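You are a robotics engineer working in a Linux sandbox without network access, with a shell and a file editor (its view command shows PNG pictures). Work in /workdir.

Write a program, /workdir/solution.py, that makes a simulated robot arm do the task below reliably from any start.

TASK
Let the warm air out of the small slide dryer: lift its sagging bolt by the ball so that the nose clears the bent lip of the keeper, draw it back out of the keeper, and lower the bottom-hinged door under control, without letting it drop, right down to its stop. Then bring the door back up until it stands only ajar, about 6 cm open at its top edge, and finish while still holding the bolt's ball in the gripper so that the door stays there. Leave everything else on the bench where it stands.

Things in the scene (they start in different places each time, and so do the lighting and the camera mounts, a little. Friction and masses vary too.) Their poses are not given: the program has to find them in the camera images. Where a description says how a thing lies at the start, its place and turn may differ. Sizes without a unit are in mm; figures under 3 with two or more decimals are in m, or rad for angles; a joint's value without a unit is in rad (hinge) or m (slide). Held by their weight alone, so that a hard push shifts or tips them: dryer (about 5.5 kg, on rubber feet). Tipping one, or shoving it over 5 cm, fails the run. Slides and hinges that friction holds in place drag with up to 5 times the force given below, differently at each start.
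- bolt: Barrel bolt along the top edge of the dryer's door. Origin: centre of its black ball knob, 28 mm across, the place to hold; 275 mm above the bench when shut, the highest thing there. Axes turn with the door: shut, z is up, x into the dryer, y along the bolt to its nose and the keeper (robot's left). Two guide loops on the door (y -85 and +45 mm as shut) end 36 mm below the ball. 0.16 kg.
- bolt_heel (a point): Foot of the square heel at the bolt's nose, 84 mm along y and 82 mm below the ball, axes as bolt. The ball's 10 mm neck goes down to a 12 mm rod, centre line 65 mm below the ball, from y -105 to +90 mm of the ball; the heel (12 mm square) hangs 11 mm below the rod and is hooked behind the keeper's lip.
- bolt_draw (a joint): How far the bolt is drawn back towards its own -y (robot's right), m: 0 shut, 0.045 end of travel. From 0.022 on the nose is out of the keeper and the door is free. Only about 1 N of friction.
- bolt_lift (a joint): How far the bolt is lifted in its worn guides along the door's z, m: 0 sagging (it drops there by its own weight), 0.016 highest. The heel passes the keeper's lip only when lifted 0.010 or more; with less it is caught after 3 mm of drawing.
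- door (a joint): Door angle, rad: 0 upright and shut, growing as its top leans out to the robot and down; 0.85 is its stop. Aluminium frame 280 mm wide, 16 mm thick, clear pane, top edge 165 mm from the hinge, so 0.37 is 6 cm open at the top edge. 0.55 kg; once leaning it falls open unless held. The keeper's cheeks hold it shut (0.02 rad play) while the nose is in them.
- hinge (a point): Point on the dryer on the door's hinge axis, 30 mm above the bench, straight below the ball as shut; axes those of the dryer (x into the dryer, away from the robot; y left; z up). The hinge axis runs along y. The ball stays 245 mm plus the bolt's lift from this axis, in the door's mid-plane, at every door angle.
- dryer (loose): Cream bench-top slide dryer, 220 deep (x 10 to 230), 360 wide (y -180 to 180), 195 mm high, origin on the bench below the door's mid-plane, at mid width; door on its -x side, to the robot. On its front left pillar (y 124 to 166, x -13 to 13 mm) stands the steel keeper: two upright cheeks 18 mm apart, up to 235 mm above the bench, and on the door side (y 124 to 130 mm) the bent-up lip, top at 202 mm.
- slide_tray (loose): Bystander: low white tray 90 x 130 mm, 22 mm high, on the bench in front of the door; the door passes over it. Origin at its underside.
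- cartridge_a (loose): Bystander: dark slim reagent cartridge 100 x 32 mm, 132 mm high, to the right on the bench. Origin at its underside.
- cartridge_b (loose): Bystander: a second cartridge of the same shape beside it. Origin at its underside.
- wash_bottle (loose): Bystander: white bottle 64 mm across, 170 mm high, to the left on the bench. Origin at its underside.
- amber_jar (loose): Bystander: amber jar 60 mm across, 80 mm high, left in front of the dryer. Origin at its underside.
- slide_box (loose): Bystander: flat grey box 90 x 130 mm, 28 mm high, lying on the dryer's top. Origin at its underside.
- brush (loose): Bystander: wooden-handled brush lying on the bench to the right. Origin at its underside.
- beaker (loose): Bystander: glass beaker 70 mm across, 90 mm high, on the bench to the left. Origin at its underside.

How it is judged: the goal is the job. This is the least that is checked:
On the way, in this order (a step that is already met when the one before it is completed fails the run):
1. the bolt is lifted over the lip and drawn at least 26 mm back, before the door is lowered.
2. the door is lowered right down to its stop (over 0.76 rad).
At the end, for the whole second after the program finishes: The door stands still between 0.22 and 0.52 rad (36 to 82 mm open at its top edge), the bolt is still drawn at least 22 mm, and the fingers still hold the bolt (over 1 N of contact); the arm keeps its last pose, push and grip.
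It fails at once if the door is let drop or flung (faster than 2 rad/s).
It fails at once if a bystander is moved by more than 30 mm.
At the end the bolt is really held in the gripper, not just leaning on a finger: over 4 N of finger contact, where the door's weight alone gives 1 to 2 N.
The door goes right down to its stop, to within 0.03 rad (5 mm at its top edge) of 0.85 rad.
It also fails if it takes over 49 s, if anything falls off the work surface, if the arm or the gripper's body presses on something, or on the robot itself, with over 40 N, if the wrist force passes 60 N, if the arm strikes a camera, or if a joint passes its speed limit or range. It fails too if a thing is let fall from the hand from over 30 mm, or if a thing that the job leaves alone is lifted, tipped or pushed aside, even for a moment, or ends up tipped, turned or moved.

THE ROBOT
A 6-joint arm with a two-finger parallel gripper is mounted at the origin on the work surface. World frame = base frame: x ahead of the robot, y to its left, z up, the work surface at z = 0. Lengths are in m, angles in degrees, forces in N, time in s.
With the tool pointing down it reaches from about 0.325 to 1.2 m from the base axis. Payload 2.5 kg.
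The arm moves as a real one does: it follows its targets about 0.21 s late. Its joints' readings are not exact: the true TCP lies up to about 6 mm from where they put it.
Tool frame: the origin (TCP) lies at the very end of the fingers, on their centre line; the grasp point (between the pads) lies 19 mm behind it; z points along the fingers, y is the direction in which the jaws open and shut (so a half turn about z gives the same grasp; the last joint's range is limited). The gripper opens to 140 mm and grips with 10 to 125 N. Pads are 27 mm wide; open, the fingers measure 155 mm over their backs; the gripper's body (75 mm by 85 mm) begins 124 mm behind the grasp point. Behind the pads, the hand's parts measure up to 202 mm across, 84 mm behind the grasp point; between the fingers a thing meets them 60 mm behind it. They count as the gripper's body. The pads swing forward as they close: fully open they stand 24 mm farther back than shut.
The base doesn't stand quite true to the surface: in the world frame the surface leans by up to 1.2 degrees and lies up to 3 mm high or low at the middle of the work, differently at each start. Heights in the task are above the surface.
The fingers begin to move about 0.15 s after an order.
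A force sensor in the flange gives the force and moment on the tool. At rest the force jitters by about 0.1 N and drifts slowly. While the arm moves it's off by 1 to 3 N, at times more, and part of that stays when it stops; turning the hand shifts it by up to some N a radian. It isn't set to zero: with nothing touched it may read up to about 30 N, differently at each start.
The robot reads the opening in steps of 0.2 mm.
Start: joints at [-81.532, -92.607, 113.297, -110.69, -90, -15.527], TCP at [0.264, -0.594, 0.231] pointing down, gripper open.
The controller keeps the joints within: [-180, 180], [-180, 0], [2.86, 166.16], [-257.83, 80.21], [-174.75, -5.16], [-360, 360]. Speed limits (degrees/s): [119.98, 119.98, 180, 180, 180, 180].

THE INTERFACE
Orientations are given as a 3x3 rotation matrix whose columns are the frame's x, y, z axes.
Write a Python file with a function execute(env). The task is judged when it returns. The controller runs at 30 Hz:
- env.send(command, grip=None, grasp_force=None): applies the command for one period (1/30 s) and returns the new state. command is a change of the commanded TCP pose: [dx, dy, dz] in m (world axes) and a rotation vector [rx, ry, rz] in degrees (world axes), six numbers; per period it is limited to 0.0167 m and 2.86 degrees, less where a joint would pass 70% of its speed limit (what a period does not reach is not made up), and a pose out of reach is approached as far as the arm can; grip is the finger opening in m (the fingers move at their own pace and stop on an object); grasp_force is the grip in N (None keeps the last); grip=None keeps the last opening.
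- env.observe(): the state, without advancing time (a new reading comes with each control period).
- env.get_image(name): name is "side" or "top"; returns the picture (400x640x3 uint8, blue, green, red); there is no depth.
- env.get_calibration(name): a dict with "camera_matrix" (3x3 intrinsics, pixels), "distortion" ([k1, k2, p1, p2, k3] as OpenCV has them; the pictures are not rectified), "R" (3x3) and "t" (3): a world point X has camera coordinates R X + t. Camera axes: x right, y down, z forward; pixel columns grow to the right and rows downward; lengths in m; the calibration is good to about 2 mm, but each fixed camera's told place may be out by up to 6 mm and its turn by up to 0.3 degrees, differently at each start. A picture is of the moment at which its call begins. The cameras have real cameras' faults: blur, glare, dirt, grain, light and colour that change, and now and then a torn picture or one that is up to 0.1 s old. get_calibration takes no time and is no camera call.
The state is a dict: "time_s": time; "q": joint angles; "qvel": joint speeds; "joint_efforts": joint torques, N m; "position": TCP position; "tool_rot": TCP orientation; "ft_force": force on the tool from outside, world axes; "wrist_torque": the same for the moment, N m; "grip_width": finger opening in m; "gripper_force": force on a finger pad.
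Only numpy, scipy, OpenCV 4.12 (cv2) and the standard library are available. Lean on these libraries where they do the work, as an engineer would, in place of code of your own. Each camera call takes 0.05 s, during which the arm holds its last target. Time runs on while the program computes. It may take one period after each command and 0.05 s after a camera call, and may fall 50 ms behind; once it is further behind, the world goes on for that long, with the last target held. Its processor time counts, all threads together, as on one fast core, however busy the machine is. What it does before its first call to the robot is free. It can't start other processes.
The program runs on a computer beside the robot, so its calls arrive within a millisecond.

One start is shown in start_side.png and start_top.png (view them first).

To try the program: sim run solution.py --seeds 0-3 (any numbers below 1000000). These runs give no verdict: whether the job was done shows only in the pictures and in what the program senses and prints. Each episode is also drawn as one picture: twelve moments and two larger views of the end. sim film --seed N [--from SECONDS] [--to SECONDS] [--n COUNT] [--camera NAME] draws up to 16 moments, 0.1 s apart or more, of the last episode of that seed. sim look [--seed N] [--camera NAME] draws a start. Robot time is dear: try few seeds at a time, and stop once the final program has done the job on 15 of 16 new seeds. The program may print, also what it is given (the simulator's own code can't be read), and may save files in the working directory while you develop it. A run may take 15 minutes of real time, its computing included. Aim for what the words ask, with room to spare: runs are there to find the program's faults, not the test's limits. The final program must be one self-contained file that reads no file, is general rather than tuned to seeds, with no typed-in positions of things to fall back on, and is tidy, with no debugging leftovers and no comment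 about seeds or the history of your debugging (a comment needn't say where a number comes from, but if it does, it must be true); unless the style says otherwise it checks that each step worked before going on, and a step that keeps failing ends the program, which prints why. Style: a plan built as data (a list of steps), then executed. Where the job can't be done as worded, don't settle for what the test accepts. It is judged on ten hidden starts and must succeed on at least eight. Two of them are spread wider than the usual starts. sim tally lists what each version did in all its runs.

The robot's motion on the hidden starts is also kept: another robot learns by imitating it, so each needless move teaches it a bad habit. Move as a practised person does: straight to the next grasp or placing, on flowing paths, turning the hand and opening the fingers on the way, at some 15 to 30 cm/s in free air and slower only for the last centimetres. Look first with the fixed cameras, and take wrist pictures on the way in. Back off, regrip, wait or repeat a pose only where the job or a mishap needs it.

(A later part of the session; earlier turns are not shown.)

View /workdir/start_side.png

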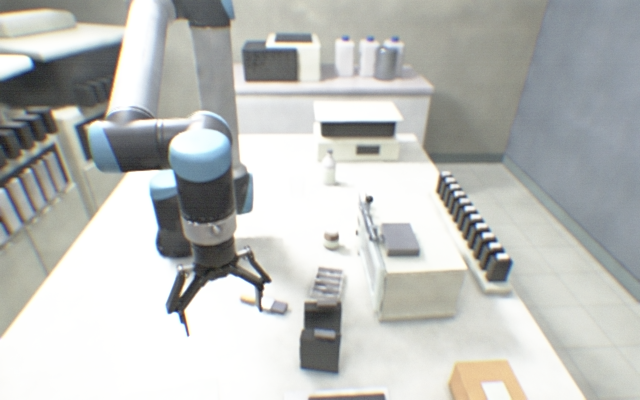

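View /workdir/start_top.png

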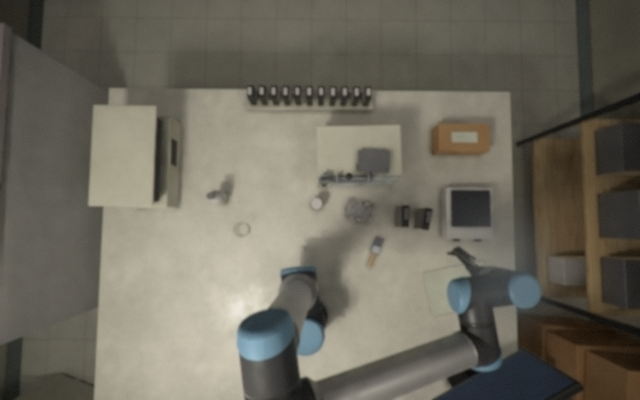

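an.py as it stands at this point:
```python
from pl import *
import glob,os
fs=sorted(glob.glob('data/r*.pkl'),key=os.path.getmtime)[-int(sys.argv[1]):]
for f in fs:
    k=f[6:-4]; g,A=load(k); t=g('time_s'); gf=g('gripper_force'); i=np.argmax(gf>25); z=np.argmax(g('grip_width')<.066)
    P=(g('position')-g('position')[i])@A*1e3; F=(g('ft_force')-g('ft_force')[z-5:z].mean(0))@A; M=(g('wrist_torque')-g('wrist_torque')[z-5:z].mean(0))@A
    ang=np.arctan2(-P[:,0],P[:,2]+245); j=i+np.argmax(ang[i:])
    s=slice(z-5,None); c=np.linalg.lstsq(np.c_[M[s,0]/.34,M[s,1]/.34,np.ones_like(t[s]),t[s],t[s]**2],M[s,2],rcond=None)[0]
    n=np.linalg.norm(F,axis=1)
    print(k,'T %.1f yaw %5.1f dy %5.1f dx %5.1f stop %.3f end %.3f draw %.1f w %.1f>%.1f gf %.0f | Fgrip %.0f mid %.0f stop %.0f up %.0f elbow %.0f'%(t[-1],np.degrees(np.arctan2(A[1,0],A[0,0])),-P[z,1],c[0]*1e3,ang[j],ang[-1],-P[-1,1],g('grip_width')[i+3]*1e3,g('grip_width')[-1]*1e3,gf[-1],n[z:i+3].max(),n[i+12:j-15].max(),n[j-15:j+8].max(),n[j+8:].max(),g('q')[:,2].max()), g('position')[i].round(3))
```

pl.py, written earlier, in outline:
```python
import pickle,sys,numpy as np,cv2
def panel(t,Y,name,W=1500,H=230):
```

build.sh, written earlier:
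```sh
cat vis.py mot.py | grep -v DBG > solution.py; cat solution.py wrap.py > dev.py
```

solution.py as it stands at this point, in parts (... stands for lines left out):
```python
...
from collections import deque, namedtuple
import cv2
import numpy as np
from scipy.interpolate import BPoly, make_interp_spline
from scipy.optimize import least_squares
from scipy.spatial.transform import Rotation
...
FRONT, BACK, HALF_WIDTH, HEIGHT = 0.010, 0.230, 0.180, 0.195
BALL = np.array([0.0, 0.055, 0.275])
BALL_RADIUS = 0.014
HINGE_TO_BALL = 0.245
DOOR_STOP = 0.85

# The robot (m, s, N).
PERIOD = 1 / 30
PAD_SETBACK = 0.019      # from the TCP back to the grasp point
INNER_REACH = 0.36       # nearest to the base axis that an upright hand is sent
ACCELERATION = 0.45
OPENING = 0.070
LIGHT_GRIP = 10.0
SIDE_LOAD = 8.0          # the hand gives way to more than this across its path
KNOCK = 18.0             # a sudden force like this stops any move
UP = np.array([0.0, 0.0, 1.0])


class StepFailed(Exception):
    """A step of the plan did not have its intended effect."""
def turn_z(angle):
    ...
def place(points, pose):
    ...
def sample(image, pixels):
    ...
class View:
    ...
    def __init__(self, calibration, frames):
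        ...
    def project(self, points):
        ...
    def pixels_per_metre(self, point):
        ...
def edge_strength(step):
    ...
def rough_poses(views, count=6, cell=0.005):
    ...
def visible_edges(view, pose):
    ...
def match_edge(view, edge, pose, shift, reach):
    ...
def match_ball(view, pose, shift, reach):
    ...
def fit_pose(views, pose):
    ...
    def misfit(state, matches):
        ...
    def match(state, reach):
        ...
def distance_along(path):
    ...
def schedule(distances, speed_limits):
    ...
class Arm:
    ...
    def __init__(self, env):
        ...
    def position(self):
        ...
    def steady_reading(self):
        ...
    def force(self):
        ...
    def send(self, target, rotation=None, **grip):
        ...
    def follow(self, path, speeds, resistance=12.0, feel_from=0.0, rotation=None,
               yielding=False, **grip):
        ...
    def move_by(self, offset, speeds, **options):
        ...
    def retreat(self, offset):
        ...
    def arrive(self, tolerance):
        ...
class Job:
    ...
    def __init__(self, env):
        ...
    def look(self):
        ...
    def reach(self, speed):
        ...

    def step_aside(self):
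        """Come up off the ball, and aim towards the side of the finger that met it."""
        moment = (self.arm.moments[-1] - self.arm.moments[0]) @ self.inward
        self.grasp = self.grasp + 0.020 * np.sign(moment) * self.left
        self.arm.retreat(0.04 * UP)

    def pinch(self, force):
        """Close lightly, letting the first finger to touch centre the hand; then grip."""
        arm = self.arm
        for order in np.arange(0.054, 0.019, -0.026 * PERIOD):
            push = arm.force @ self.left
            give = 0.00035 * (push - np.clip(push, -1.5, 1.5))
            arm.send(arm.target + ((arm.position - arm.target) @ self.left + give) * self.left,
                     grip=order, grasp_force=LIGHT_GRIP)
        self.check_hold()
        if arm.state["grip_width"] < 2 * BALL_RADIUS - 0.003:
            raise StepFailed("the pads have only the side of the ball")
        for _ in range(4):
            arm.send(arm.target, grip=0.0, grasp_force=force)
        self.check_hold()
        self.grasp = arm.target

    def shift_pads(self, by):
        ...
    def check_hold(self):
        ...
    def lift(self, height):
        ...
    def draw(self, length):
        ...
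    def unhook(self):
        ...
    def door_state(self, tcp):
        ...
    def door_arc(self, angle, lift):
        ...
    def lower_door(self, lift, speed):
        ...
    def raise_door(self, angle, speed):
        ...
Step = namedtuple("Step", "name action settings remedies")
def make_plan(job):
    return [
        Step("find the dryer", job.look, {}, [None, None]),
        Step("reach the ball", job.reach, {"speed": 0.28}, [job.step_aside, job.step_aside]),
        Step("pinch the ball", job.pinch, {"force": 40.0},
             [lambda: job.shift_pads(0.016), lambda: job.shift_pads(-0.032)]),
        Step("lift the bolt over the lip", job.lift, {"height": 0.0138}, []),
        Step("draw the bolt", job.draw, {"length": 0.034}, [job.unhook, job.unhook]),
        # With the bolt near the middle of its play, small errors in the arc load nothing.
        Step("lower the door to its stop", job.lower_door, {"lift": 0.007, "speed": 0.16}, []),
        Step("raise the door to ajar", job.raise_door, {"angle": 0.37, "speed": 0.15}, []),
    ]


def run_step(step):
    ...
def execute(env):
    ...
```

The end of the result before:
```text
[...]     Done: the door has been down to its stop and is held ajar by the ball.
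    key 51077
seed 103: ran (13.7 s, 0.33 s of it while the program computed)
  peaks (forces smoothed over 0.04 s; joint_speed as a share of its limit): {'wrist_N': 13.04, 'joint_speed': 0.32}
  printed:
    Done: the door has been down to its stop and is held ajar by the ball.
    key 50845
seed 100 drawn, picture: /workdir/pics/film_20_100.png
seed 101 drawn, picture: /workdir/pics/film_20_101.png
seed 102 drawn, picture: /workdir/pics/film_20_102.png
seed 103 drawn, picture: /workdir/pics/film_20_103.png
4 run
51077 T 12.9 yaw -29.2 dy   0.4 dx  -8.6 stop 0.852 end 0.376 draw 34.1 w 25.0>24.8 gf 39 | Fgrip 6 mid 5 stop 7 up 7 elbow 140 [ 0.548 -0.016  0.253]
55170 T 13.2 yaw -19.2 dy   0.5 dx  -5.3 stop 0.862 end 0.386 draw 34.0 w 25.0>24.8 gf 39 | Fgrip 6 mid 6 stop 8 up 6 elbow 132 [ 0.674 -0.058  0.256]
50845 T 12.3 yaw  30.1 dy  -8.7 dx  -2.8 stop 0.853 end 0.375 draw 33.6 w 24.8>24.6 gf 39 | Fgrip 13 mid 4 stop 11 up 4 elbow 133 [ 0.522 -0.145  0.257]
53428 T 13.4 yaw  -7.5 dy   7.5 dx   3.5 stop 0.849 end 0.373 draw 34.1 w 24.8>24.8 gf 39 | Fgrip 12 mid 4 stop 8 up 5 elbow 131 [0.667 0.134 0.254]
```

```bash
cd /workdir; cp dev.py inj.py; cat >> inj.py <<E
_look=Job.look
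def _l(self):
    _look(self); self.grasp=self.grasp-0.016*self.inward
Job.look=_l
E
sim run inj.py --seeds 5; python3 an.py 1; python3 -c "
from pl import *
import glob
for f in glob.glob('data/r*'):
    g,A=load(f[6:-4]); gf=g('gripper_force'); w=g('grip_width'); i=np.argmax((gf>25)&(w<.04)); print(f,w[i-3:i+2].round(4),gf[i-3:i+1].round(1))
"; sed -i 's/V.DBG=\[\]/V.DBG=[]/' tv.py; OMP_NUM_THREADS=1 python3 tv.py vis | grep ^r
```

```text
seed 5: ran (14.36 s, 0.39 s of it while the program computed)
  peaks (forces smoothed over 0.04 s; joint_speed as a share of its limit): {'wrist_N': 4.58, 'joint_speed': 0.28}
  printed:
    lower the door to its stop: the ball is not held between the pads
    Stopped: could not lower the door to its stop.
    key 52237
seed 5 drawn, picture: /workdir/pics/film_21_5.png
1 run
data/r55170.pkl [0.0268 0.0268 0.0268 0.025  0.025 ] [ 9.7  9.7  9.7 38.8]
data/r53116.pkl [0.0268 0.0268 0.0268 0.025  0.025 ] [ 9.7  9.8  9.9 38.8]
data/r55218.pkl [0.0268 0.0268 0.0268 0.0248 0.0248] [ 9.7  9.7  9.7 38.8]
data/r51077.pkl [0.0268 0.0268 0.0268 0.025  0.025 ] [ 9.7  9.7  9.7 38.8]
data/r54085.pkl [0.0268 0.0268 0.0268 0.025  0.025 ] [ 9.7  9.7  9.7 38.8]
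data/r52237.pkl [0.026  0.026  0.026  0.0236 0.0236] [ 9.6  9.6  9.6 37.9]
data/r50993.pkl [0.0268 0.0268 0.0268 0.025  0.025 ] [ 9.5  9.5  9.5 38.7]
data/r53171.pkl [0.0268 0.0268 0.0268 0.025  0.025 ] [ 9.7  9.7  9.7 38.9]
data/r53428.pkl [0.0268 0.0268 0.0268 0.0248 0.0248] [ 9.5  9.5  9.5 38.7]
data/r50845.pkl [0.0268 0.0268 0.0268 0.0248 0.0248] [ 9.6  9.6  9.6 38.6]
data/r52903.pkl [0.0268 0.0268 0.0268 0.0248 0.0248] [ 9.7  9.7  9.7 38.9]
data/r51166.pkl [0.0268 0.0268 0.0268 0.025  0.025 ] [ 9.5  9.5  9.5 38.7]
r50845 3 [ 0.546 -0.185  0.   ] 30.1 0.75 0.95 [1.701 0.757 1.703 1.704 0.751 1.701] [-0.864 -0.365  0.026 -0.857] r 0.455 t 0.09 0.19
r50993 0 [ 0.656  0.083 -0.   ] 5.3 0.76 0.79 [1.542 1.018 0.765 1.103 1.541 0.825] [-1.098 -0.322  0.563 -1.099] r 0.473 t 0.09 0.19
r51077 1 [ 0.52  -0.064 -0.003] -29.3 0.71 0.83 [1.537 1.542 0.571 0.283 0.453 0.724] [-0.682  1.542 -1.659 -0.693] r 0.367 t 0.08 0.20
r51166 3 [ 0.637 -0.064 -0.001] -2.9 0.85 0.91 [1.738 1.737 0.661 1.762 1.733 1.728] [-0.135 -0.048  0.57  -0.265] r 0.449 t 0.08 0.21
r52237 1 [ 0.596  0.021 -0.001] -0.4 0.75 0.85 [1.588 1.599 1.569 1.568 1.198 0.635] [-0.158 -0.665  0.062 -0.237] r 0.409 t 0.08 0.22
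r52903 4 [ 0.696 -0.126 -0.   ] 15.4 0.79 0.90 [1.686 0.663 1.687 1.685 1.687 1.683] [ 0.1    0.422  0.134 -0.384] r 0.531 t 0.08 0.22
r53116 5 [ 0.544 -0.132  0.001] -1.0 0.77 0.95 [1.716 1.719 1.719 1.704 0.688 1.719] [ 0.433 -0.738  0.84   0.519] r 0.370 t 0.08 0.18
r53171 3 [ 0.679  0.056 -0.005] 31.6 0.89 0.89 [1.779 1.654 1.755 1.785 0.932 0.904] [ 0.821  1.672 -0.757  1.069] r 0.507 t 0.08 0.24
r53428 5 [ 0.659  0.072 -0.003] -7.5 0.82 0.78 [1.598 0.752 1.596 1.593 1.547 1.599] [-0.476  0.726  0.141 -0.502] r 0.487 t 0.08 0.20
r54085 1 [ 0.554 -0.031 -0.001] -3.7 0.71 0.64 [1.342 1.349 0.752 0.579 1.335 0.708] [-0.511  0.243  0.157 -0.762] r 0.365 t 0.08 0.19
r55170 0 [ 0.655 -0.111 -0.   ] -19.1 0.77 0.92 [1.695 1.695 1.648 0.854 1.693 1.683] [-0.174  0.081 -0.292 -0.282] r 0.483 t 0.08 0.21
r55218 0 [ 0.57  -0.152 -0.001] -48.8 0.87 0.95 [1.817 1.817 1.79  1.817 1.809 1.81 ] [-0.236 -0.475  0.272 -0.466] r 0.460 t 0.08 0.20
Traceback (most recent call last):
  File "/workdir/an.py", line 10, in <module>
    print(k,'T %.1f yaw %5.1f dy %5.1f dx %5.1f stop %.3f end %.3f draw %.1f w %.1f>%.1f gf %.0f | Fgrip %.0f mid %.0f stop %.0f up %.0f elbow %.0f'%(t[-1],np.degrees(np.arctan2(A[1,0],A[0,0])),-P[z,1],c[0]*1e3,ang[j],ang[-1],-P[-1,1],g('grip_width')[i+3]*1e3,g('grip_width')[-1]*1e3,gf[-1],n[z:i+3].max(),n[i+12:j-15].max(),n[j-15:j+8].max(),n[j+8:].max(),g('q')[:,2].max()), g('position')[i].round(3))
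                                                                                                                                                                                                                                                                                                                                                       ~~~~~~~~~~~^^
ValueError: zero-size array to reduction operation maximum which has no identity
```

```bash
cd /workdir; python3 - <<'E'
s=open('mot.py').read()
a=s.index('        if arm.state["grip_width"] < 2 * BALL'); b=s.index("        self.grasp = arm.target")
s=s[:a]+'''        for _ in range(5):
            arm.send(arm.target, grip=0.0, grasp_force=FIRM_GRIP)
        if arm.state["grip_width"] < SEATED_WIDTH:
            raise StepFailed("only the edges of the pads are on the ball")
'''+s[b:]
s=s.replace("def pinch(self, force)","def pinch(self)").replace('{"force": 40.0}','{}').replace("(0.016)","(0.012)").replace("(-0.032)","(-0.024)")
open('mot.py','w').write(s)
s=open('vis.py').read()
s=s.replace("LIGHT_GRIP = 10.0\n","LIGHT_GRIP, FIRM_GRIP = 10.0, 40.0\nSEATED_WIDTH = 0.0244    # a firm grip reads about 25 mm with the pads' faces on the ball\n")
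open('vis.py','w').write(s)
E
sh build.sh; cp dev.py inj.py; cat >> inj.py <<E
_look=Job.look
def _l(self):
    _look(self); self.grasp=self.grasp-0.016*self.inward
Job.look=_l
E
sim run inj.py --seeds 5; cat solution.py
```

```text
seed 5: ran (17.02 s, 0.39 s of it while the program computed)
  peaks (forces smoothed over 0.04 s; joint_speed as a share of its limit): {'wrist_N': 6.78, 'joint_speed': 0.28}
  printed:
    pinch the ball: only the edges of the pads are on the ball
    Done: the door has been down to its stop and is held ajar by the ball.
    key 52237
seed 5 drawn, picture: /workdir/pics/film_22_5.png
1 run
"""Unbolt the slide dryer, lower its door to the stop and hold the door ajar.

The dryer's known shape is fitted to both fixed cameras. The hand then pinches the
ball from above with the jaws along the hinge axis, so that the ball can pivot
between the pads and the hand need not turn with the door.
"""
from collections import deque, namedtuple

import cv2
import numpy as np
from scipy.interpolate import BPoly, make_interp_spline
from scipy.optimize import least_squares
from scipy.spatial.transform import Rotation

# The dryer in its own frame (m, rad).
FRONT, BACK, HALF_WIDTH, HEIGHT = 0.010, 0.230, 0.180, 0.195
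BALL = np.array([0.0, 0.055, 0.275])
BALL_RADIUS = 0.014
HINGE_TO_BALL = 0.245
DOOR_STOP = 0.85

# The robot (m, s, N).
PERIOD = 1 / 30
PAD_SETBACK = 0.019      # from the TCP back to the grasp point
INNER_REACH = 0.36       # nearest to the base axis that an upright hand is sent
ACCELERATION = 0.45
OPENING = 0.070
LIGHT_GRIP, FIRM_GRIP = 10.0, 40.0
SEATED_WIDTH = 0.0244    # a firm grip reads about 25 mm with the pads' faces on the ball
SIDE_LOAD = 8.0          # the hand gives way to more than this across its path
KNOCK = 18.0             # a sudden force like this stops any move
UP = np.array([0.0, 0.0, 1.0])


class StepFailed(Exception):
    """A step of the plan did not have its intended effect."""


def turn_z(angle):
    c, s = np.cos(angle), np.sin(angle)
    return np.array([[c, -s, 0.0], [s, c, 0.0], [0.0, 0.0, 1.0]])


# ---------------------------------------------------------------- vision

def place(points, pose):
    """Dryer-frame points in the world, for a dryer pose (x, y, z, yaw)."""
    return points @ turn_z(pose[3]).T + pose[:3]


def sample(image, pixels):
    """Bilinear image values at a two-dimensional array of (column, row) pairs."""
    return cv2.remap(image, pixels.astype(np.float32), None, cv2.INTER_LINEAR,
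                     borderMode=cv2.BORDER_REPLICATE)


class View:
    """One fixed camera: its calibration and its picture of the bench."""

    def __init__(self, calibration, frames):
        self.K, self.distortion, self.R, self.t = (
            np.asarray(calibration[key], float)
            for key in ("camera_matrix", "distortion", "R", "t"))
        self.centre = -self.R.T @ self.t
        a, b, c = frames
        median = np.maximum(np.minimum(a, b), np.minimum(np.maximum(a, b), c))
        blue, green, red = cv2.split(np.log(median.astype(np.float32) + 8))
        self.shade = cv2.GaussianBlur((blue + 2 * green + red) / 4, (0, 0), 0.7)
        # Cream on white often differs in tint only.
        tint = cv2.GaussianBlur((green + red) / 2 - blue, (0, 0), 1.1)
        self.features = cv2.merge([self.shade, 2 * tint])

    def project(self, points):
        local = points @ self.R.T + self.t
        x, y = local[..., 0] / local[..., 2], local[..., 1] / local[..., 2]
        k1, k2, p1, p2, k3 = self.distortion
        r2 = x * x + y * y
        gain = 1 + r2 * (k1 + r2 * (k2 + r2 * k3))
        u = x * gain + 2 * p1 * x * y + p2 * (r2 + 2 * x * x)
        v = y * gain + 2 * p2 * x * y + p1 * (r2 + 2 * y * y)
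        return np.stack([u, v], -1) @ self.K[:2, :2].T + self.K[:2, 2]

    def pixels_per_metre(self, point):
        return self.K[0, 0] / (self.R[2] @ point + self.t[2])


def edge_strength(step):
    """Squash a feature step into 0..1, so that faint edges count nearly as bold ones do."""
    energy = step[..., 0] ** 2 + step[..., 1] ** 2
    return energy / (energy + 0.04 ** 2)


def rough_poses(views, count=6, cell=0.005):
    """Poses at which the views best show the rectangle of the dryer's top."""
    middle, half = np.array([0.65, 0.0]), 120
    size = 2 * half + 1
    axis = (np.arange(size) - half) * cell
    x, y = np.meshgrid(axis + middle[0], axis + middle[1])
    plane = np.stack([x, y, np.full_like(x, HEIGHT)], -1)
    plans = [sample(view.features, view.project(plane)) for view in views]
    dx, dy = round((BACK - FRONT) / 2 / cell), round(HALF_WIDTH / cell)
    found = []
    for yaw in np.radians(np.arange(-87.5, 88, 2.5)):
        turn = cv2.getRotationMatrix2D((half, half), np.degrees(yaw), 1)
        across, along = 0, 0
        for plan in plans:
            turned = cv2.warpAffine(plan, turn, (size, size), borderMode=cv2.BORDER_REPLICATE)
            across = across + edge_strength(cv2.Sobel(turned, -1, 1, 0, ksize=1))
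            along = along + edge_strength(cv2.Sobel(turned, -1, 0, 1, ksize=1))
        long_sides = cv2.blur(across - 0.6 * along, (1, 2 * dy + 1))[dy:-dy]
        short_sides = cv2.blur(along - 0.6 * across, (2 * dx + 1, 1))[:, dx:-dx]
        score = (long_sides[:, :-2 * dx] + long_sides[:, 2 * dx:]
                 + short_sides[:-2 * dy] + short_sides[2 * dy:])
        for _ in range(3):
            _, best, _, (column, row) = cv2.minMaxLoc(score)
            cv2.circle(score, (column, row), 5, 0, -1)
            origin = np.array([(column - half) * cell - FRONT, (row + dy - half) * cell])
            found.append((best, np.r_[middle + turn_z(yaw)[:2, :2] @ origin, 0, yaw]))
    poses = []
    for _, pose in sorted(found, key=lambda item: -item[0]):
        if all(np.linalg.norm((pose - other) * [1, 1, 1, 0.15]) > 0.025 for other in poses):
            poses.append(pose)
        if len(poses) == count:
            break
    return poses


def visible_edges(view, pose):
    """The casing's edges that face the camera, without those the door hides."""
    eye = (view.centre - pose[:3]) @ turn_z(pose[3])
    edges = [((BACK, -HALF_WIDTH, HEIGHT), (BACK, HALF_WIDTH, HEIGHT))]
    for y in (-HALF_WIDTH, HALF_WIDTH):
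        edges.append(((FRONT, y, HEIGHT), (BACK, y, HEIGHT)))
        if eye[1] * np.sign(y) > HALF_WIDTH + 0.35:
            edges += [((x, y, 0.02), (x, y, HEIGHT)) for x in (FRONT, BACK)]
        elif eye[0] > BACK + 0.1:
            edges.append(((BACK, y, 0.02), (BACK, y, HEIGHT)))
    return np.array(edges)


def match_edge(view, edge, pose, shift, reach):
    """The best line near a model edge: its two end pixels, its normal and its strength."""
    line = view.project(place(np.linspace(*edge, 32), pose)) + shift
    direction = line[-1] - line[0]
    normal = np.array([-direction[1], direction[0]]) / np.linalg.norm(direction)
    offsets = np.linspace(-reach, reach, 17)
    first, last = (grid.ravel() for grid in np.meshgrid(offsets, offsets))
    lines = line + np.linspace(first, last, len(line)).T[..., None] * normal
    inner = lines[:, 2:-2]
    left, right = sample(view.features, inner + normal), sample(view.features, inner - normal)
    step = left - right
    # Weighting by brightness undoes the logarithm's pull towards an edge's dark side.
    brightness = np.exp((left + right)[..., 0] / 2)
    best = np.argmax(np.sqrt(brightness * np.linalg.norm(step, axis=-1)).mean(1))
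    return lines[best, [0, -1]], normal, edge_strength(np.median(step[best], 0))


def match_ball(view, pose, shift, reach):
    """The darkest ball-sized spot near the model's ball: its pixel and its contrast."""
    ball = place(BALL, pose)
    radius = BALL_RADIUS * view.pixels_per_metre(ball)
    offsets = np.linspace(-reach, reach, 21)
    spots = view.project(ball) + shift + np.stack(np.meshgrid(offsets, offsets), -1).reshape(-1, 1, 2)
    angles = np.linspace(0, 2 * np.pi, 20, endpoint=False)
    ring = radius * np.c_[np.cos(angles), np.sin(angles)]
    rise = sample(view.shade, spots + 1.4 * ring) - sample(view.shade, spots + 0.6 * ring)
    contrast = np.tanh(rise / 0.3).mean(1)
    best = np.argmax(contrast)
    return spots[best, 0], max(contrast[best], 0.0)


def fit_pose(views, pose):
    """Refine a pose, each picture free to shift by its camera's mounting error.

    Returns the pose and how clearly (0..1) the edges and the ball show there.
    """
    def misfit(state, matches):
        pose, shifts = state[:4], state[4:].reshape(-1, 2)
        terms = [state[4:] / 1.1, [pose[2] / 0.003]]
        for view, shift, (edges, ends, normals, strengths, spot, contrast) in zip(views, shifts, matches):
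            gaps = np.sum((view.project(place(edges, pose)) + shift - ends) * normals[:, None], -1)
            terms.append((np.arcsinh(gaps / 0.6) * strengths[:, None]).ravel())
            miss = view.project(place(BALL, pose)) + shift - spot
            terms.append(np.arcsinh(miss / 0.6) * 2 * contrast)
        return np.concatenate(terms)

    def match(state, reach):
        matches = []
        for view, shift in zip(views, state[4:].reshape(-1, 2)):
            edges = visible_edges(view, state[:4])
            lines = [match_edge(view, edge, state[:4], shift, reach) for edge in edges]
            matches.append((edges, *map(np.array, zip(*lines)),
                            *match_ball(view, state[:4], shift, reach + 1)))
        return matches

    state = np.r_[pose, np.zeros(2 * len(views))]
    for reach in (4.5, 2.0):
        state = least_squares(misfit, state, args=(match(state, reach),), method="lm", ftol=1e-4).x
    matches = match(state, 0.8)
    return state[:4], np.mean(np.concatenate([m[3] for m in matches])), np.mean([m[5] for m in matches])


# ---------------------------------------------------------------- motion

def distance_along(path):
    return np.r_[0, np.cumsum(np.linalg.norm(np.diff(path, axis=0), axis=1))]


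def schedule(distances, speed_limits):
    """Distance covered after each period, from rest to rest within the limits."""
    limits = np.broadcast_to(speed_limits, distances.shape).copy()
    limits[[0, -1]] = 0
    apart = np.abs(distances[:, None] - distances)
    speeds = np.sqrt(np.min(limits ** 2 + 2 * ACCELERATION * apart, axis=1))
    times = np.r_[0, np.cumsum(2 * np.diff(distances) / (speeds[1:] + speeds[:-1]))]
    return np.interp(np.arange(PERIOD, times[-1] + PERIOD, PERIOD), times, distances)


class Arm:
    """Keeps the commanded pose and moves the TCP along paths, minding the force."""

    def __init__(self, env):
        self.env = env
        self.state = env.observe()
        self.target = self.position
        self.rotation = Rotation.from_matrix(self.state["tool_rot"])
        self.readings = deque([self.state["ft_force"]], maxlen=9)
        self.moments = deque([self.state["wrist_torque"]], maxlen=9)
        self.zero = self.steady_reading

    @property
    def position(self):
        return np.array(self.state["position"])

    @property
    def steady_reading(self):
        return np.median(self.readings, axis=0)

    @property
    def force(self):
        return self.readings[-1] - self.zero

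    def send(self, target, rotation=None, **grip):
        rotation = self.rotation if rotation is None else rotation
        turn = (rotation * self.rotation.inv()).as_rotvec(degrees=True)
        self.state = self.env.send(np.r_[target - self.target, turn], **grip)
        self.target, self.rotation = target, rotation
        self.readings.append(self.state["ft_force"])
        self.moments.append(self.state["wrist_torque"])

    def follow(self, path, speeds, resistance=12.0, feel_from=0.0, rotation=None,
               yielding=False, **grip):
        """Move along a path; stop and return False if something is in the way.

        From the distance feel_from on, a force of `resistance` against the motion
        is enough to stop. A yielding hand lets side loads shift the path.
        """
        distances = distance_along(path)
        curve = make_interp_spline(distances, path, k=1)
        first_rotation = self.rotation
        turn = np.zeros(3) if rotation is None else (rotation * first_rotation.inv()).as_rotvec()
        baseline, shift = self.zero, np.zeros(3)
        for distance in schedule(distances, speeds):
            heading = curve(distance, 1)
            if yielding:
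                side = self.force - (self.force @ heading) * heading
                shift += 0.001 * PERIOD * side * (1 - SIDE_LOAD / max(np.linalg.norm(side), SIDE_LOAD))
            turned = np.sin(np.pi / 2 * min(distance / (0.85 * distances[-1]), 1))
            self.send(curve(distance) + shift, Rotation.from_rotvec(turned * turn) * first_rotation, **grip)
            feeling = distance >= feel_from
            if not feeling:
                baseline = self.steady_reading
            load = (self.readings[-1] + self.readings[-2]) / 2 - baseline
            if np.linalg.norm(load) > KNOCK or (feeling and -load @ heading > resistance):
                self.send(self.position)
                return False
        return True

    def move_by(self, offset, speeds, **options):
        return self.follow(np.linspace(self.target, self.target + offset, 30),
                           np.interp(np.linspace(0, len(speeds) - 1, 30), range(len(speeds)), speeds),
                           **options)

    def retreat(self, offset):
        """Back out of a contact, whatever the force."""
        start = self.target
        for share in np.sin(np.linspace(0, np.pi / 2, 16)[1:]):
            self.send(start + share * offset)

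    def arrive(self, tolerance):
        """Let the lagging arm come within a tolerance of its target."""
        for _ in range(30):
            if np.linalg.norm(self.position - self.target) < tolerance:
                return
            self.send(self.target)
        raise StepFailed("the arm does not get to its target")


# ---------------------------------------------------------------- the job

class Job:
    """The actions that the plan is made of, and what they have found out so far."""

    def __init__(self, env):
        self.env = env
        self.arm = Arm(env)
        self.inward = self.left = None   # the dryer's x and y axes
        self.grasp = self.hand = None    # TCP position and orientation at the shut bolt's ball

    def look(self):
        names = ("side", "top")
        frames = zip(*[[self.env.get_image(name) for name in names] for _ in range(3)])
        views = [View(self.env.get_calibration(name), three) for name, three in zip(names, frames)]
        fits = [fit_pose(views, pose) for pose in rough_poses(views)]
        pose, edges, ball = fit_pose(views, max(fits, key=lambda fit: fit[1] + fit[2])[0])
        if edges < 0.45 or ball < 0.35:
            raise StepFailed(f"nothing looks like the dryer (edges {edges:.2f}, ball {ball:.2f})")
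        self.inward, self.left, _ = turn_z(pose[3]).T
        centre = place(BALL, pose)
        # Where the open door comes near the base, the wrist leans outwards to stay in reach.
        lowered = centre - HINGE_TO_BALL * np.sin(DOOR_STOP) * self.inward
        lean = np.clip(3 * (INNER_REACH - np.hypot(*lowered[:2])), 0, 0.35)
        self.hand = Rotation.from_euler("xyz", [np.pi, lean, pose[3]])
        self.grasp = centre + self.hand.apply([0, 0, PAD_SETBACK])

    def reach(self, speed):
        """One arch from where the hand is, ending straight down around the ball."""
        arm, drop = self.arm, 0.035
        start, above = arm.target, self.grasp + drop * UP
        rise = 0.13 * np.linalg.norm(above - start) * UP
        controls = np.array([start, (2 * start + above) / 3 + 1.3 * rise, above + rise, above])
        path = np.r_[BPoly(controls[:, None], [0, 1])(np.linspace(0, 1, 100)),
                     np.linspace(above, self.grasp, 12)[1:]]
        distances = distance_along(path)
        speeds = np.interp(distances[-1] - distances, [0.035, 0.12], [0.04, speed])
        if not arm.follow(path, speeds, resistance=8.0, feel_from=distances[-1] - drop - 0.005,
                          rotation=self.hand, grip=OPENING, grasp_force=LIGHT_GRIP):
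            raise StepFailed("a finger met something on the way to the ball")
        arm.arrive(0.004)
        arm.zero = arm.steady_reading

    def step_aside(self):
        """Come up off the ball, and aim towards the side of the finger that met it."""
        moment = (self.arm.moments[-1] - self.arm.moments[0]) @ self.inward
        self.grasp = self.grasp + 0.020 * np.sign(moment) * self.left
        self.arm.retreat(0.04 * UP)

    def pinch(self):
        """Close lightly, letting the first finger to touch centre the hand; then grip."""
        arm = self.arm
        for order in np.arange(0.054, 0.019, -0.026 * PERIOD):
            push = arm.force @ self.left
            give = 0.00035 * (push - np.clip(push, -1.5, 1.5))
            arm.send(arm.target + ((arm.position - arm.target) @ self.left + give) * self.left,
                     grip=order, grasp_force=LIGHT_GRIP)
        self.check_hold()
        for _ in range(5):
            arm.send(arm.target, grip=0.0, grasp_force=FIRM_GRIP)
        if arm.state["grip_width"] < SEATED_WIDTH:
            raise StepFailed("only the edges of the pads are on the ball")
        self.grasp = arm.target

    def shift_pads(self, by):
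        """Open and move across the bolt, for a ball that lay beside the pads."""
        for _ in range(12):
            self.arm.send(self.arm.target, grip=OPENING)
        if not self.arm.move_by(by * self.inward, [0.06]):
            raise StepFailed("the open fingers are blocked")

    def check_hold(self):
        state = self.arm.state
        if not 0.019 < state["grip_width"] < 0.032 or state["gripper_force"] < 3:
            raise StepFailed("the ball is not held between the pads")

    def lift(self, height):
        free = self.arm.move_by(height * UP, [0.04, 0.02])
        if free:
            self.arm.arrive(0.002)
        self.check_hold()
        if not free and self.arm.position[2] - self.grasp[2] < 0.008:
            raise StepFailed("the bolt does not rise")

    def draw(self, length):
        rest = length - (self.grasp - self.arm.target) @ self.left
        if not self.arm.move_by(-rest * self.left, [0.015, 0.04, 0.07, 0.07], yielding=True):
            raise StepFailed("the bolt is caught")
        self.arm.arrive(0.004)
        self.check_hold()

    def unhook(self):
        """Ease the heel off the lip and lift until the guides stop the bolt."""
        self.arm.retreat(0.002 * self.left)
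        self.arm.move_by(0.010 * UP, [0.008], resistance=7.0)
        self.arm.retreat(-0.0015 * UP)

    def door_state(self, tcp):
        """The door's angle and the bolt's lift that go with a TCP position."""
        spoke = tcp - self.grasp + HINGE_TO_BALL * UP
        out, up = -spoke @ self.inward, spoke[2]
        return np.arctan2(out, up), np.hypot(out, up) - HINGE_TO_BALL

    def door_arc(self, angle, lift):
        """The TCP's path about the hinge to a door angle and bolt lift, and its angles."""
        first_angle, first_lift = self.door_state(self.arm.target)
        share = np.linspace(0, 1, 150)
        angles = first_angle + share * (angle - first_angle)
        radii = HINGE_TO_BALL + lift + (first_lift - lift) * (1 - share) ** 3
        spokes = radii[:, None] * (np.outer(np.cos(angles), UP) - np.outer(np.sin(angles), self.inward))
        return self.arm.target + spokes - spokes[0], angles

    def lower_door(self, lift, speed):
        """Swing down, and creep over the last centimetre until the stop is felt."""
        near = DOOR_STOP - 0.045
        path, angles = self.door_arc(DOOR_STOP + 0.06, lift)
        speeds = np.interp(angles, [near - 0.2, near - 0.01], [speed, 0.012])
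        free = self.arm.follow(path, speeds, resistance=4.5, yielding=True,
                               feel_from=np.interp(near, angles, distance_along(path)))
        self.check_hold()
        angle = self.door_state(self.arm.position)[0]
        if free:
            raise StepFailed(f"no stop was felt up to {angle:.2f} rad")
        if angle < near:
            raise StepFailed(f"the door is blocked at {angle:.2f} rad")

    def raise_door(self, angle, speed):
        """Swing up to an angle counted from the stop, where the door now lies."""
        stop, lift = self.door_state(self.arm.target)
        path, _ = self.door_arc(stop - (DOOR_STOP - angle), lift)
        if not self.arm.follow(path, speed, resistance=KNOCK, yielding=True):
            raise StepFailed("the door is blocked on its way up")
        self.arm.arrive(0.0015)
        self.check_hold()


# A step is tried once, and once more after each of its remedies.
Step = namedtuple("Step", "name action settings remedies")


def make_plan(job):
    return [
        Step("find the dryer", job.look, {}, [None, None]),
        Step("reach the ball", job.reach, {"speed": 0.28}, [job.step_aside, job.step_aside]),
        Step("pinch the ball", job.pinch, {},
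             [lambda: job.shift_pads(0.012), lambda: job.shift_pads(-0.024)]),
        Step("lift the bolt over the lip", job.lift, {"height": 0.0138}, []),
        Step("draw the bolt", job.draw, {"length": 0.034}, [job.unhook, job.unhook]),
        # With the bolt near the middle of its play, small errors in the arc load nothing.
        Step("lower the door to its stop", job.lower_door, {"lift": 0.007, "speed": 0.16}, []),
        Step("raise the door to ajar", job.raise_door, {"angle": 0.37, "speed": 0.15}, []),
    ]


def run_step(step):
    """Carry out one step; False if it fails despite its remedies (None: simply try again)."""
    for remedy in [None, *step.remedies]:
        try:
            if remedy:
                remedy()
            step.action(**step.settings)
            return True
        except StepFailed as failure:
            print(f"{step.name}: {failure}")
    return False


def execute(env):
    for step in make_plan(Job(env)):
        if not run_step(step):
            print(f"Stopped: could not {step.name}.")
            return
    print("Done: the door has been down to its stop and is held ajar by the ball.")
```

```bash
cd /workdir; python3 - <<'E'
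s=open('mot.py').read()
s=s.replace('''blocked at {angle:.2f} rad")
''','''blocked at {angle:.2f} rad")
        print(f"The door met its stop at {angle:.3f} rad.")
''')
s=s.replace('''        self.arm.arrive(0.0015)
        self.check_hold()
''','''        self.arm.arrive(0.0015)
        self.check_hold()
        reached = DOOR_STOP - stop + self.door_state(self.arm.position)[0]
        grip = self.arm.state["gripper_force"]
        print(f"The door is ajar at {reached:.2f} rad, its ball held with {grip:.0f} N.")
''').replace('''    print("Done: the door has been down to its stop and is held ajar by the ball.")\n''','')
open('mot.py','w').write(s)
E
sh build.sh; sim run solution.py --seeds 200-203 | grep -v drawn
```

```text
seed 200: ran (15.22 s, 0.39 s of it while the program computed)
  peaks (forces smoothed over 0.04 s; joint_speed as a share of its limit): {'wrist_N': 6.8, 'joint_speed': 0.3}
  printed:
    The door met its stop at 0.860 rad.
    The door is ajar at 0.38 rad, its ball held with 39 N.
seed 201: ran (14.68 s, 0.38 s of it while the program computed)
  peaks (forces smoothed over 0.04 s; joint_speed as a share of its limit): {'wrist_N': 7.71, 'joint_speed': 0.26}
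  printed:
    The door met its stop at 0.854 rad.
    The door is ajar at 0.38 rad, its ball held with 39 N.
seed 202: ran (14.04 s, 0.41 s of it while the program computed)
  peaks (forces smoothed over 0.04 s; joint_speed as a share of its limit): {'wrist_N': 11.26, 'joint_speed': 0.26}
  printed:
    The door met its stop at 0.849 rad.
    The door is ajar at 0.38 rad, its ball held with 39 N.
seed 203: ran (14.75 s, 0.38 s of it while the program computed)
  peaks (forces smoothed over 0.04 s; joint_speed as a share of its limit): {'wrist_N': 10.03, 'joint_speed': 0.25}
  printed:
    The door met its stop at 0.851 rad.
    The door is ajar at 0.37 rad, its ball held with 39 N.
4 run
```

```bash
cd /workdir; sim run solution.py --seeds 204-209 | grep -v drawn
```

```text
seed 204: ran (14.75 s, 0.38 s of it while the program computed)
  peaks (forces smoothed over 0.04 s; joint_speed as a share of its limit): {'wrist_N': 8.73, 'joint_speed': 0.25}
  printed:
    The door met its stop at 0.851 rad.
    The door is ajar at 0.38 rad, its ball held with 39 N.
seed 205: ran (14.74 s, 0.38 s of it while the program computed)
  peaks (forces smoothed over 0.04 s; joint_speed as a share of its limit): {'wrist_N': 10.2, 'joint_speed': 0.25}
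  printed:
    The door met its stop at 0.853 rad.
    The door is ajar at 0.38 rad, its ball held with 39 N.
seed 206: ran (14.42 s, 0.42 s of it while the program computed)
  peaks (forces smoothed over 0.04 s; joint_speed as a share of its limit): {'wrist_N': 7.17, 'joint_speed': 0.24}
  printed:
    The door met its stop at 0.854 rad.
    The door is ajar at 0.37 rad, its ball held with 39 N.
seed 207: ran (14.76 s, 0.46 s of it while the program computed)
  peaks (forces smoothed over 0.04 s; joint_speed as a share of its limit): {'wrist_N': 9.88, 'joint_speed': 0.3}
  printed:
    The door met its stop at 0.845 rad.
    The door is ajar at 0.38 rad, its ball held with 39 N.
seed 208: ran (14.94 s, 0.34 s of it while the program computed)
  peaks (forces smoothed over 0.04 s; joint_speed as a share of its limit): {'wrist_N': 7.16, 'joint_speed': 0.29}
  printed:
    The door met its stop at 0.850 rad.
    The door is ajar at 0.38 rad, its ball held with 39 N.
seed 209: ran (14.5 s, 0.37 s of it while the program computed)
  peaks (forces smoothed over 0.04 s; joint_speed as a share of its limit): {'wrist_N': 6.96, 'joint_speed': 0.27}
  printed:
    The door met its stop at 0.844 rad.
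    The door is ajar at 0.38 rad, its ball held with 39 N.
6 run
```

```bash
cd /workdir; sim run solution.py --seeds 210-215 | grep -v drawn; python3 -c "
import cv2,glob,numpy as np
T=[]
for s in range(200,216):
    im=cv2.imread(glob.glob(f'pics/film_*_{s}.png')[0])
    a=cv2.resize(im[:225,:300],(600,450),interpolation=cv2.INTER_CUBIC)[110:390,190:470]; b=im[675:,600:][110:390,190:470]
    T.append(np.hstack([a,b]))
T+=[T[0]*0]*2
cv2.imwrite('pics/ends.png',np.vstack([np.hstack(T[i:i+3]) for i in range(0,18,3)]))"; sim tally
```

View /workdir/pics/ends.png

```text
seed 210: ran (14.5 s, 0.4 s of it while the program computed)
  peaks (forces smoothed over 0.04 s; joint_speed as a share of its limit): {'wrist_N': 9.81, 'joint_speed': 0.28}
  printed:
    The door met its stop at 0.851 rad.
    The door is ajar at 0.38 rad, its ball held with 39 N.
seed 211: ran (14.38 s, 0.42 s of it while the program computed)
  peaks (forces smoothed over 0.04 s; joint_speed as a share of its limit): {'wrist_N': 7.76, 'joint_speed': 0.25}
  printed:
    The door met its stop at 0.850 rad.
    The door is ajar at 0.38 rad, its ball held with 39 N.
seed 212: ran (14.8 s, 0.4 s of it while the program computed)
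  peaks (forces smoothed over 0.04 s; joint_speed as a share of its limit): {'wrist_N': 9.81, 'joint_speed': 0.25}
  printed:
    The door met its stop at 0.855 rad.
    The door is ajar at 0.37 rad, its ball held with 39 N.
seed 213: ran (14.89 s, 0.42 s of it while the program computed)
  peaks (forces smoothed over 0.04 s; joint_speed as a share of its limit): {'wrist_N': 8.28, 'joint_speed': 0.31}
  printed:
    The door met its stop at 0.855 rad.
    The door is ajar at 0.37 rad, its ball held with 39 N.
seed 214: ran (14.62 s, 0.36 s of it while the program computed)
  peaks (forces smoothed over 0.04 s; joint_speed as a share of its limit): {'wrist_N': 8.77, 'joint_speed': 0.25}
  printed:
    The door met its stop at 0.856 rad.
    The door is ajar at 0.38 rad, its ball held with 39 N.
seed 215: ran (13.76 s, 0.42 s of it while the program computed)
  peaks (forces smoothed over 0.04 s; joint_speed as a share of its limit): {'wrist_N': 10.48, 'joint_speed': 0.24}
  printed:
    The door met its stop at 0.841 rad.
    The door is ajar at 0.37 rad, its ball held with 39 N.
6 run
version 1, cap.py: 8 runs, on seeds 0-7; peak wrist force 0 N, highest fall 0 mm, largest shift of a thing to be left alone 0 mm
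version 2, dev.py: 1 runs, on seeds 0; peak wrist force 17 N, highest fall 0 mm, largest shift of a thing to be left alone 0 mm
version 3, dev.py: 3 runs, on seeds 1-3; peak wrist force 15 N, highest fall 0 mm, largest shift of a thing to be left alone 0 mm
version 4, inj.py: 1 runs, on seeds 4; peak wrist force 57 N, highest fall 0 mm, largest shift of a thing to be left alone 1 mm
version 5, inj.py: 1 runs, on seeds 5; peak wrist force 7 N, highest fall 0 mm, largest shift of a thing to be left alone 0 mm
version 6, inj.py: 1 runs, on seeds 6; peak wrist force 9 N, highest fall 0 mm, largest shift of a thing to be left alone 0 mm
version 7, inj.py: 1 runs, on seeds 7; peak wrist force 37 N, highest fall 0 mm, largest shift of a thing to be left alone 0 mm
version 8, dev.py: 4 runs, on seeds 100-103; peak wrist force 13 N, highest fall 0 mm, largest shift of a thing to be left alone 0 mm
version 9, inj.py: 1 runs, on seeds 5; peak wrist force 5 N, highest fall 0 mm, largest shift of a thing to be left alone 0 mm
version 10, inj.py: 1 runs, on seeds 5; peak wrist force 7 N, highest fall 0 mm, largest shift of a thing to be left alone 0 mm
version 11, solution.py as it stands: 16 runs, on seeds 200-215; peak wrist force 11 N, highest fall 0 mm, largest shift of a thing to be left alone 0 mm
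```

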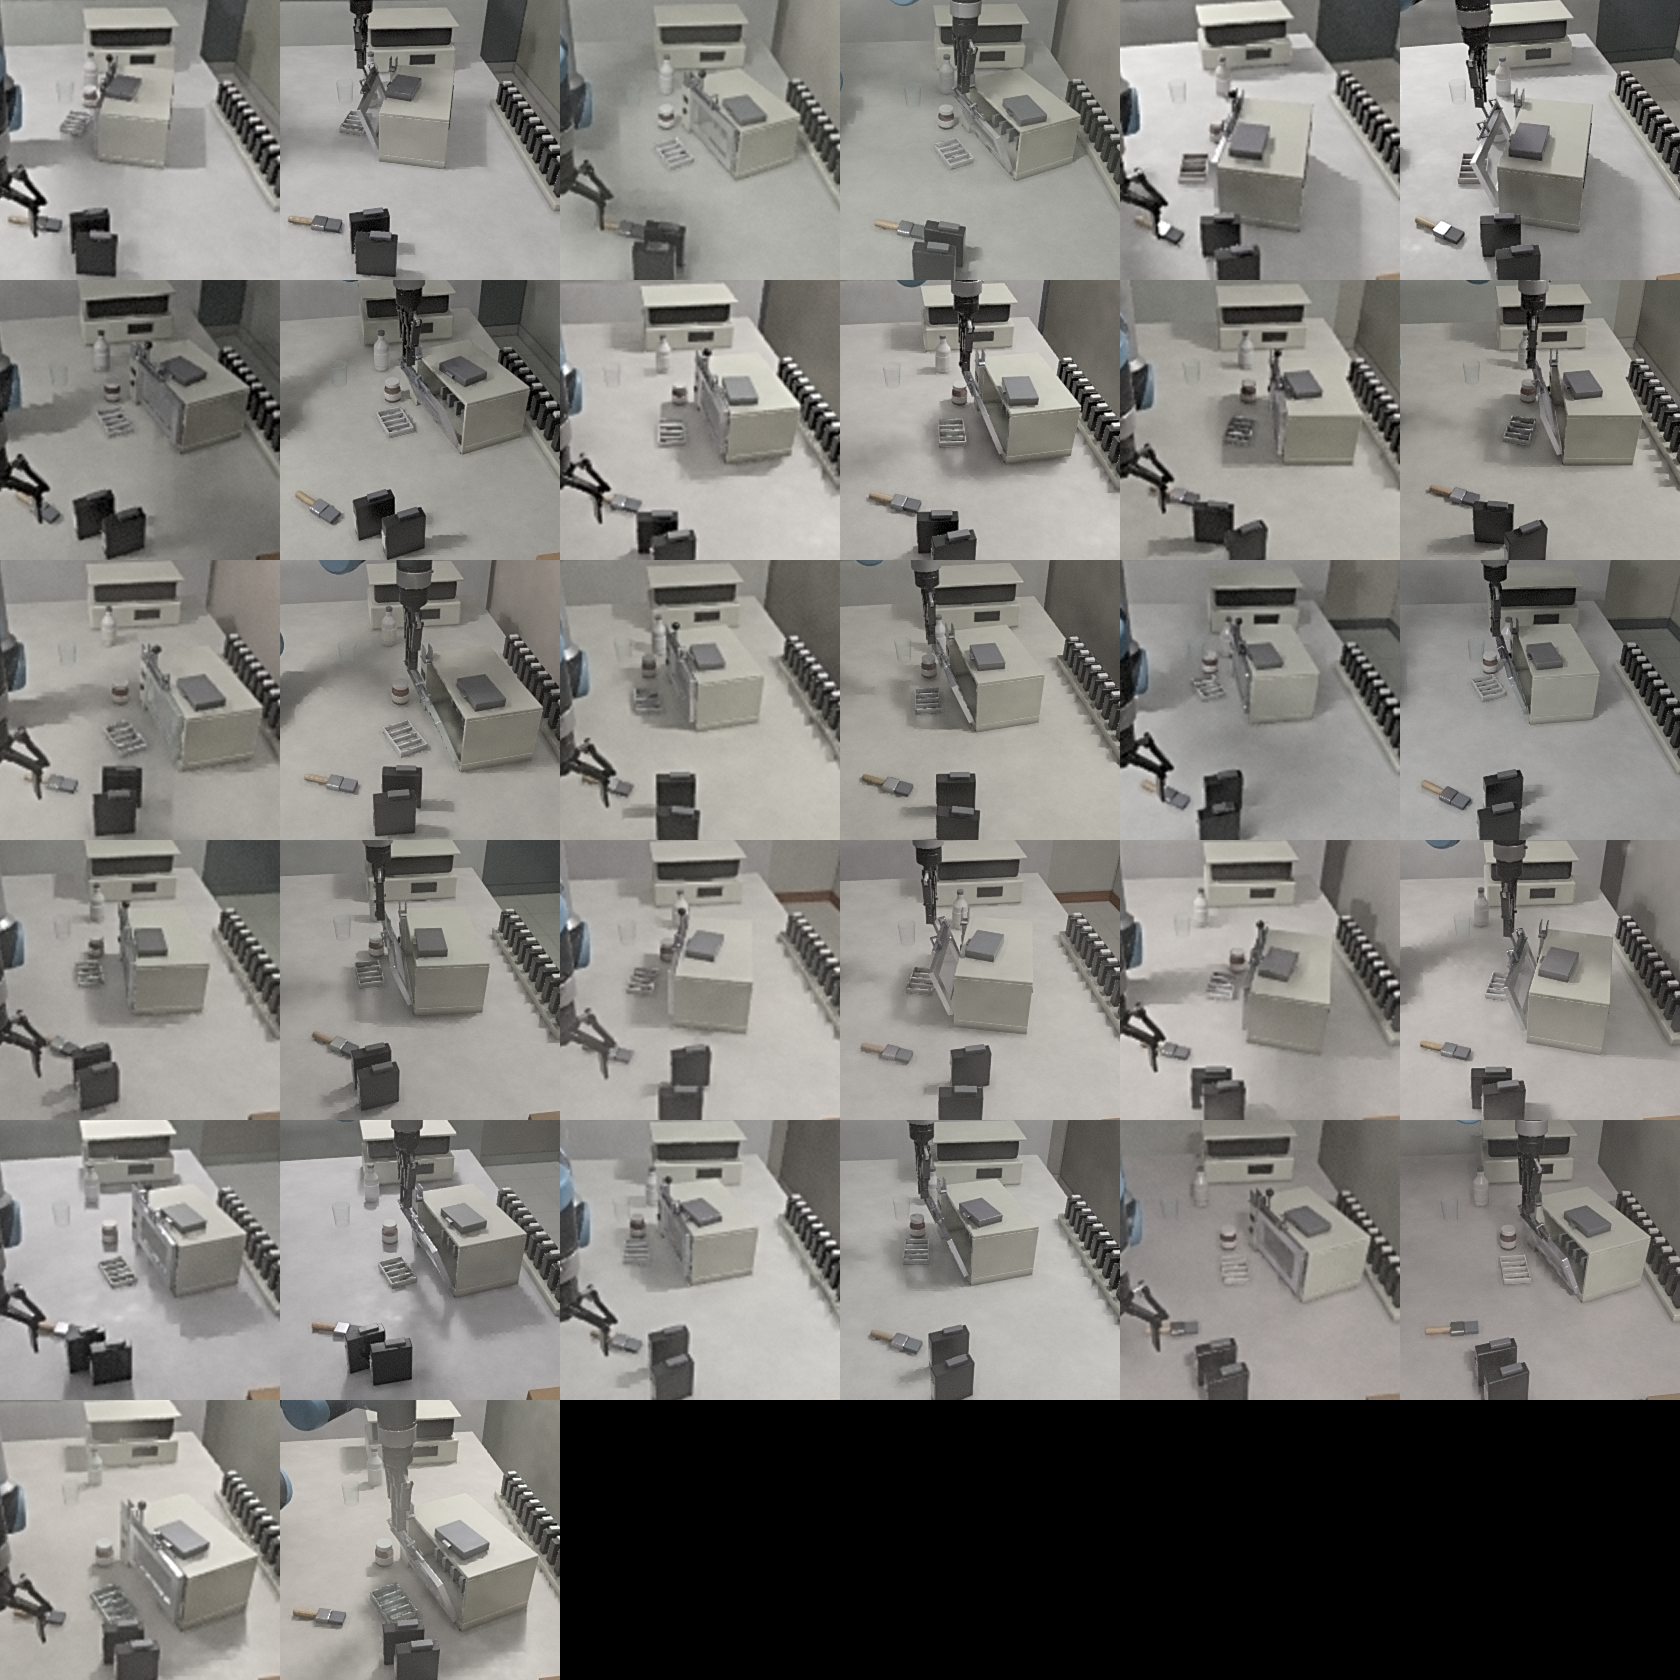

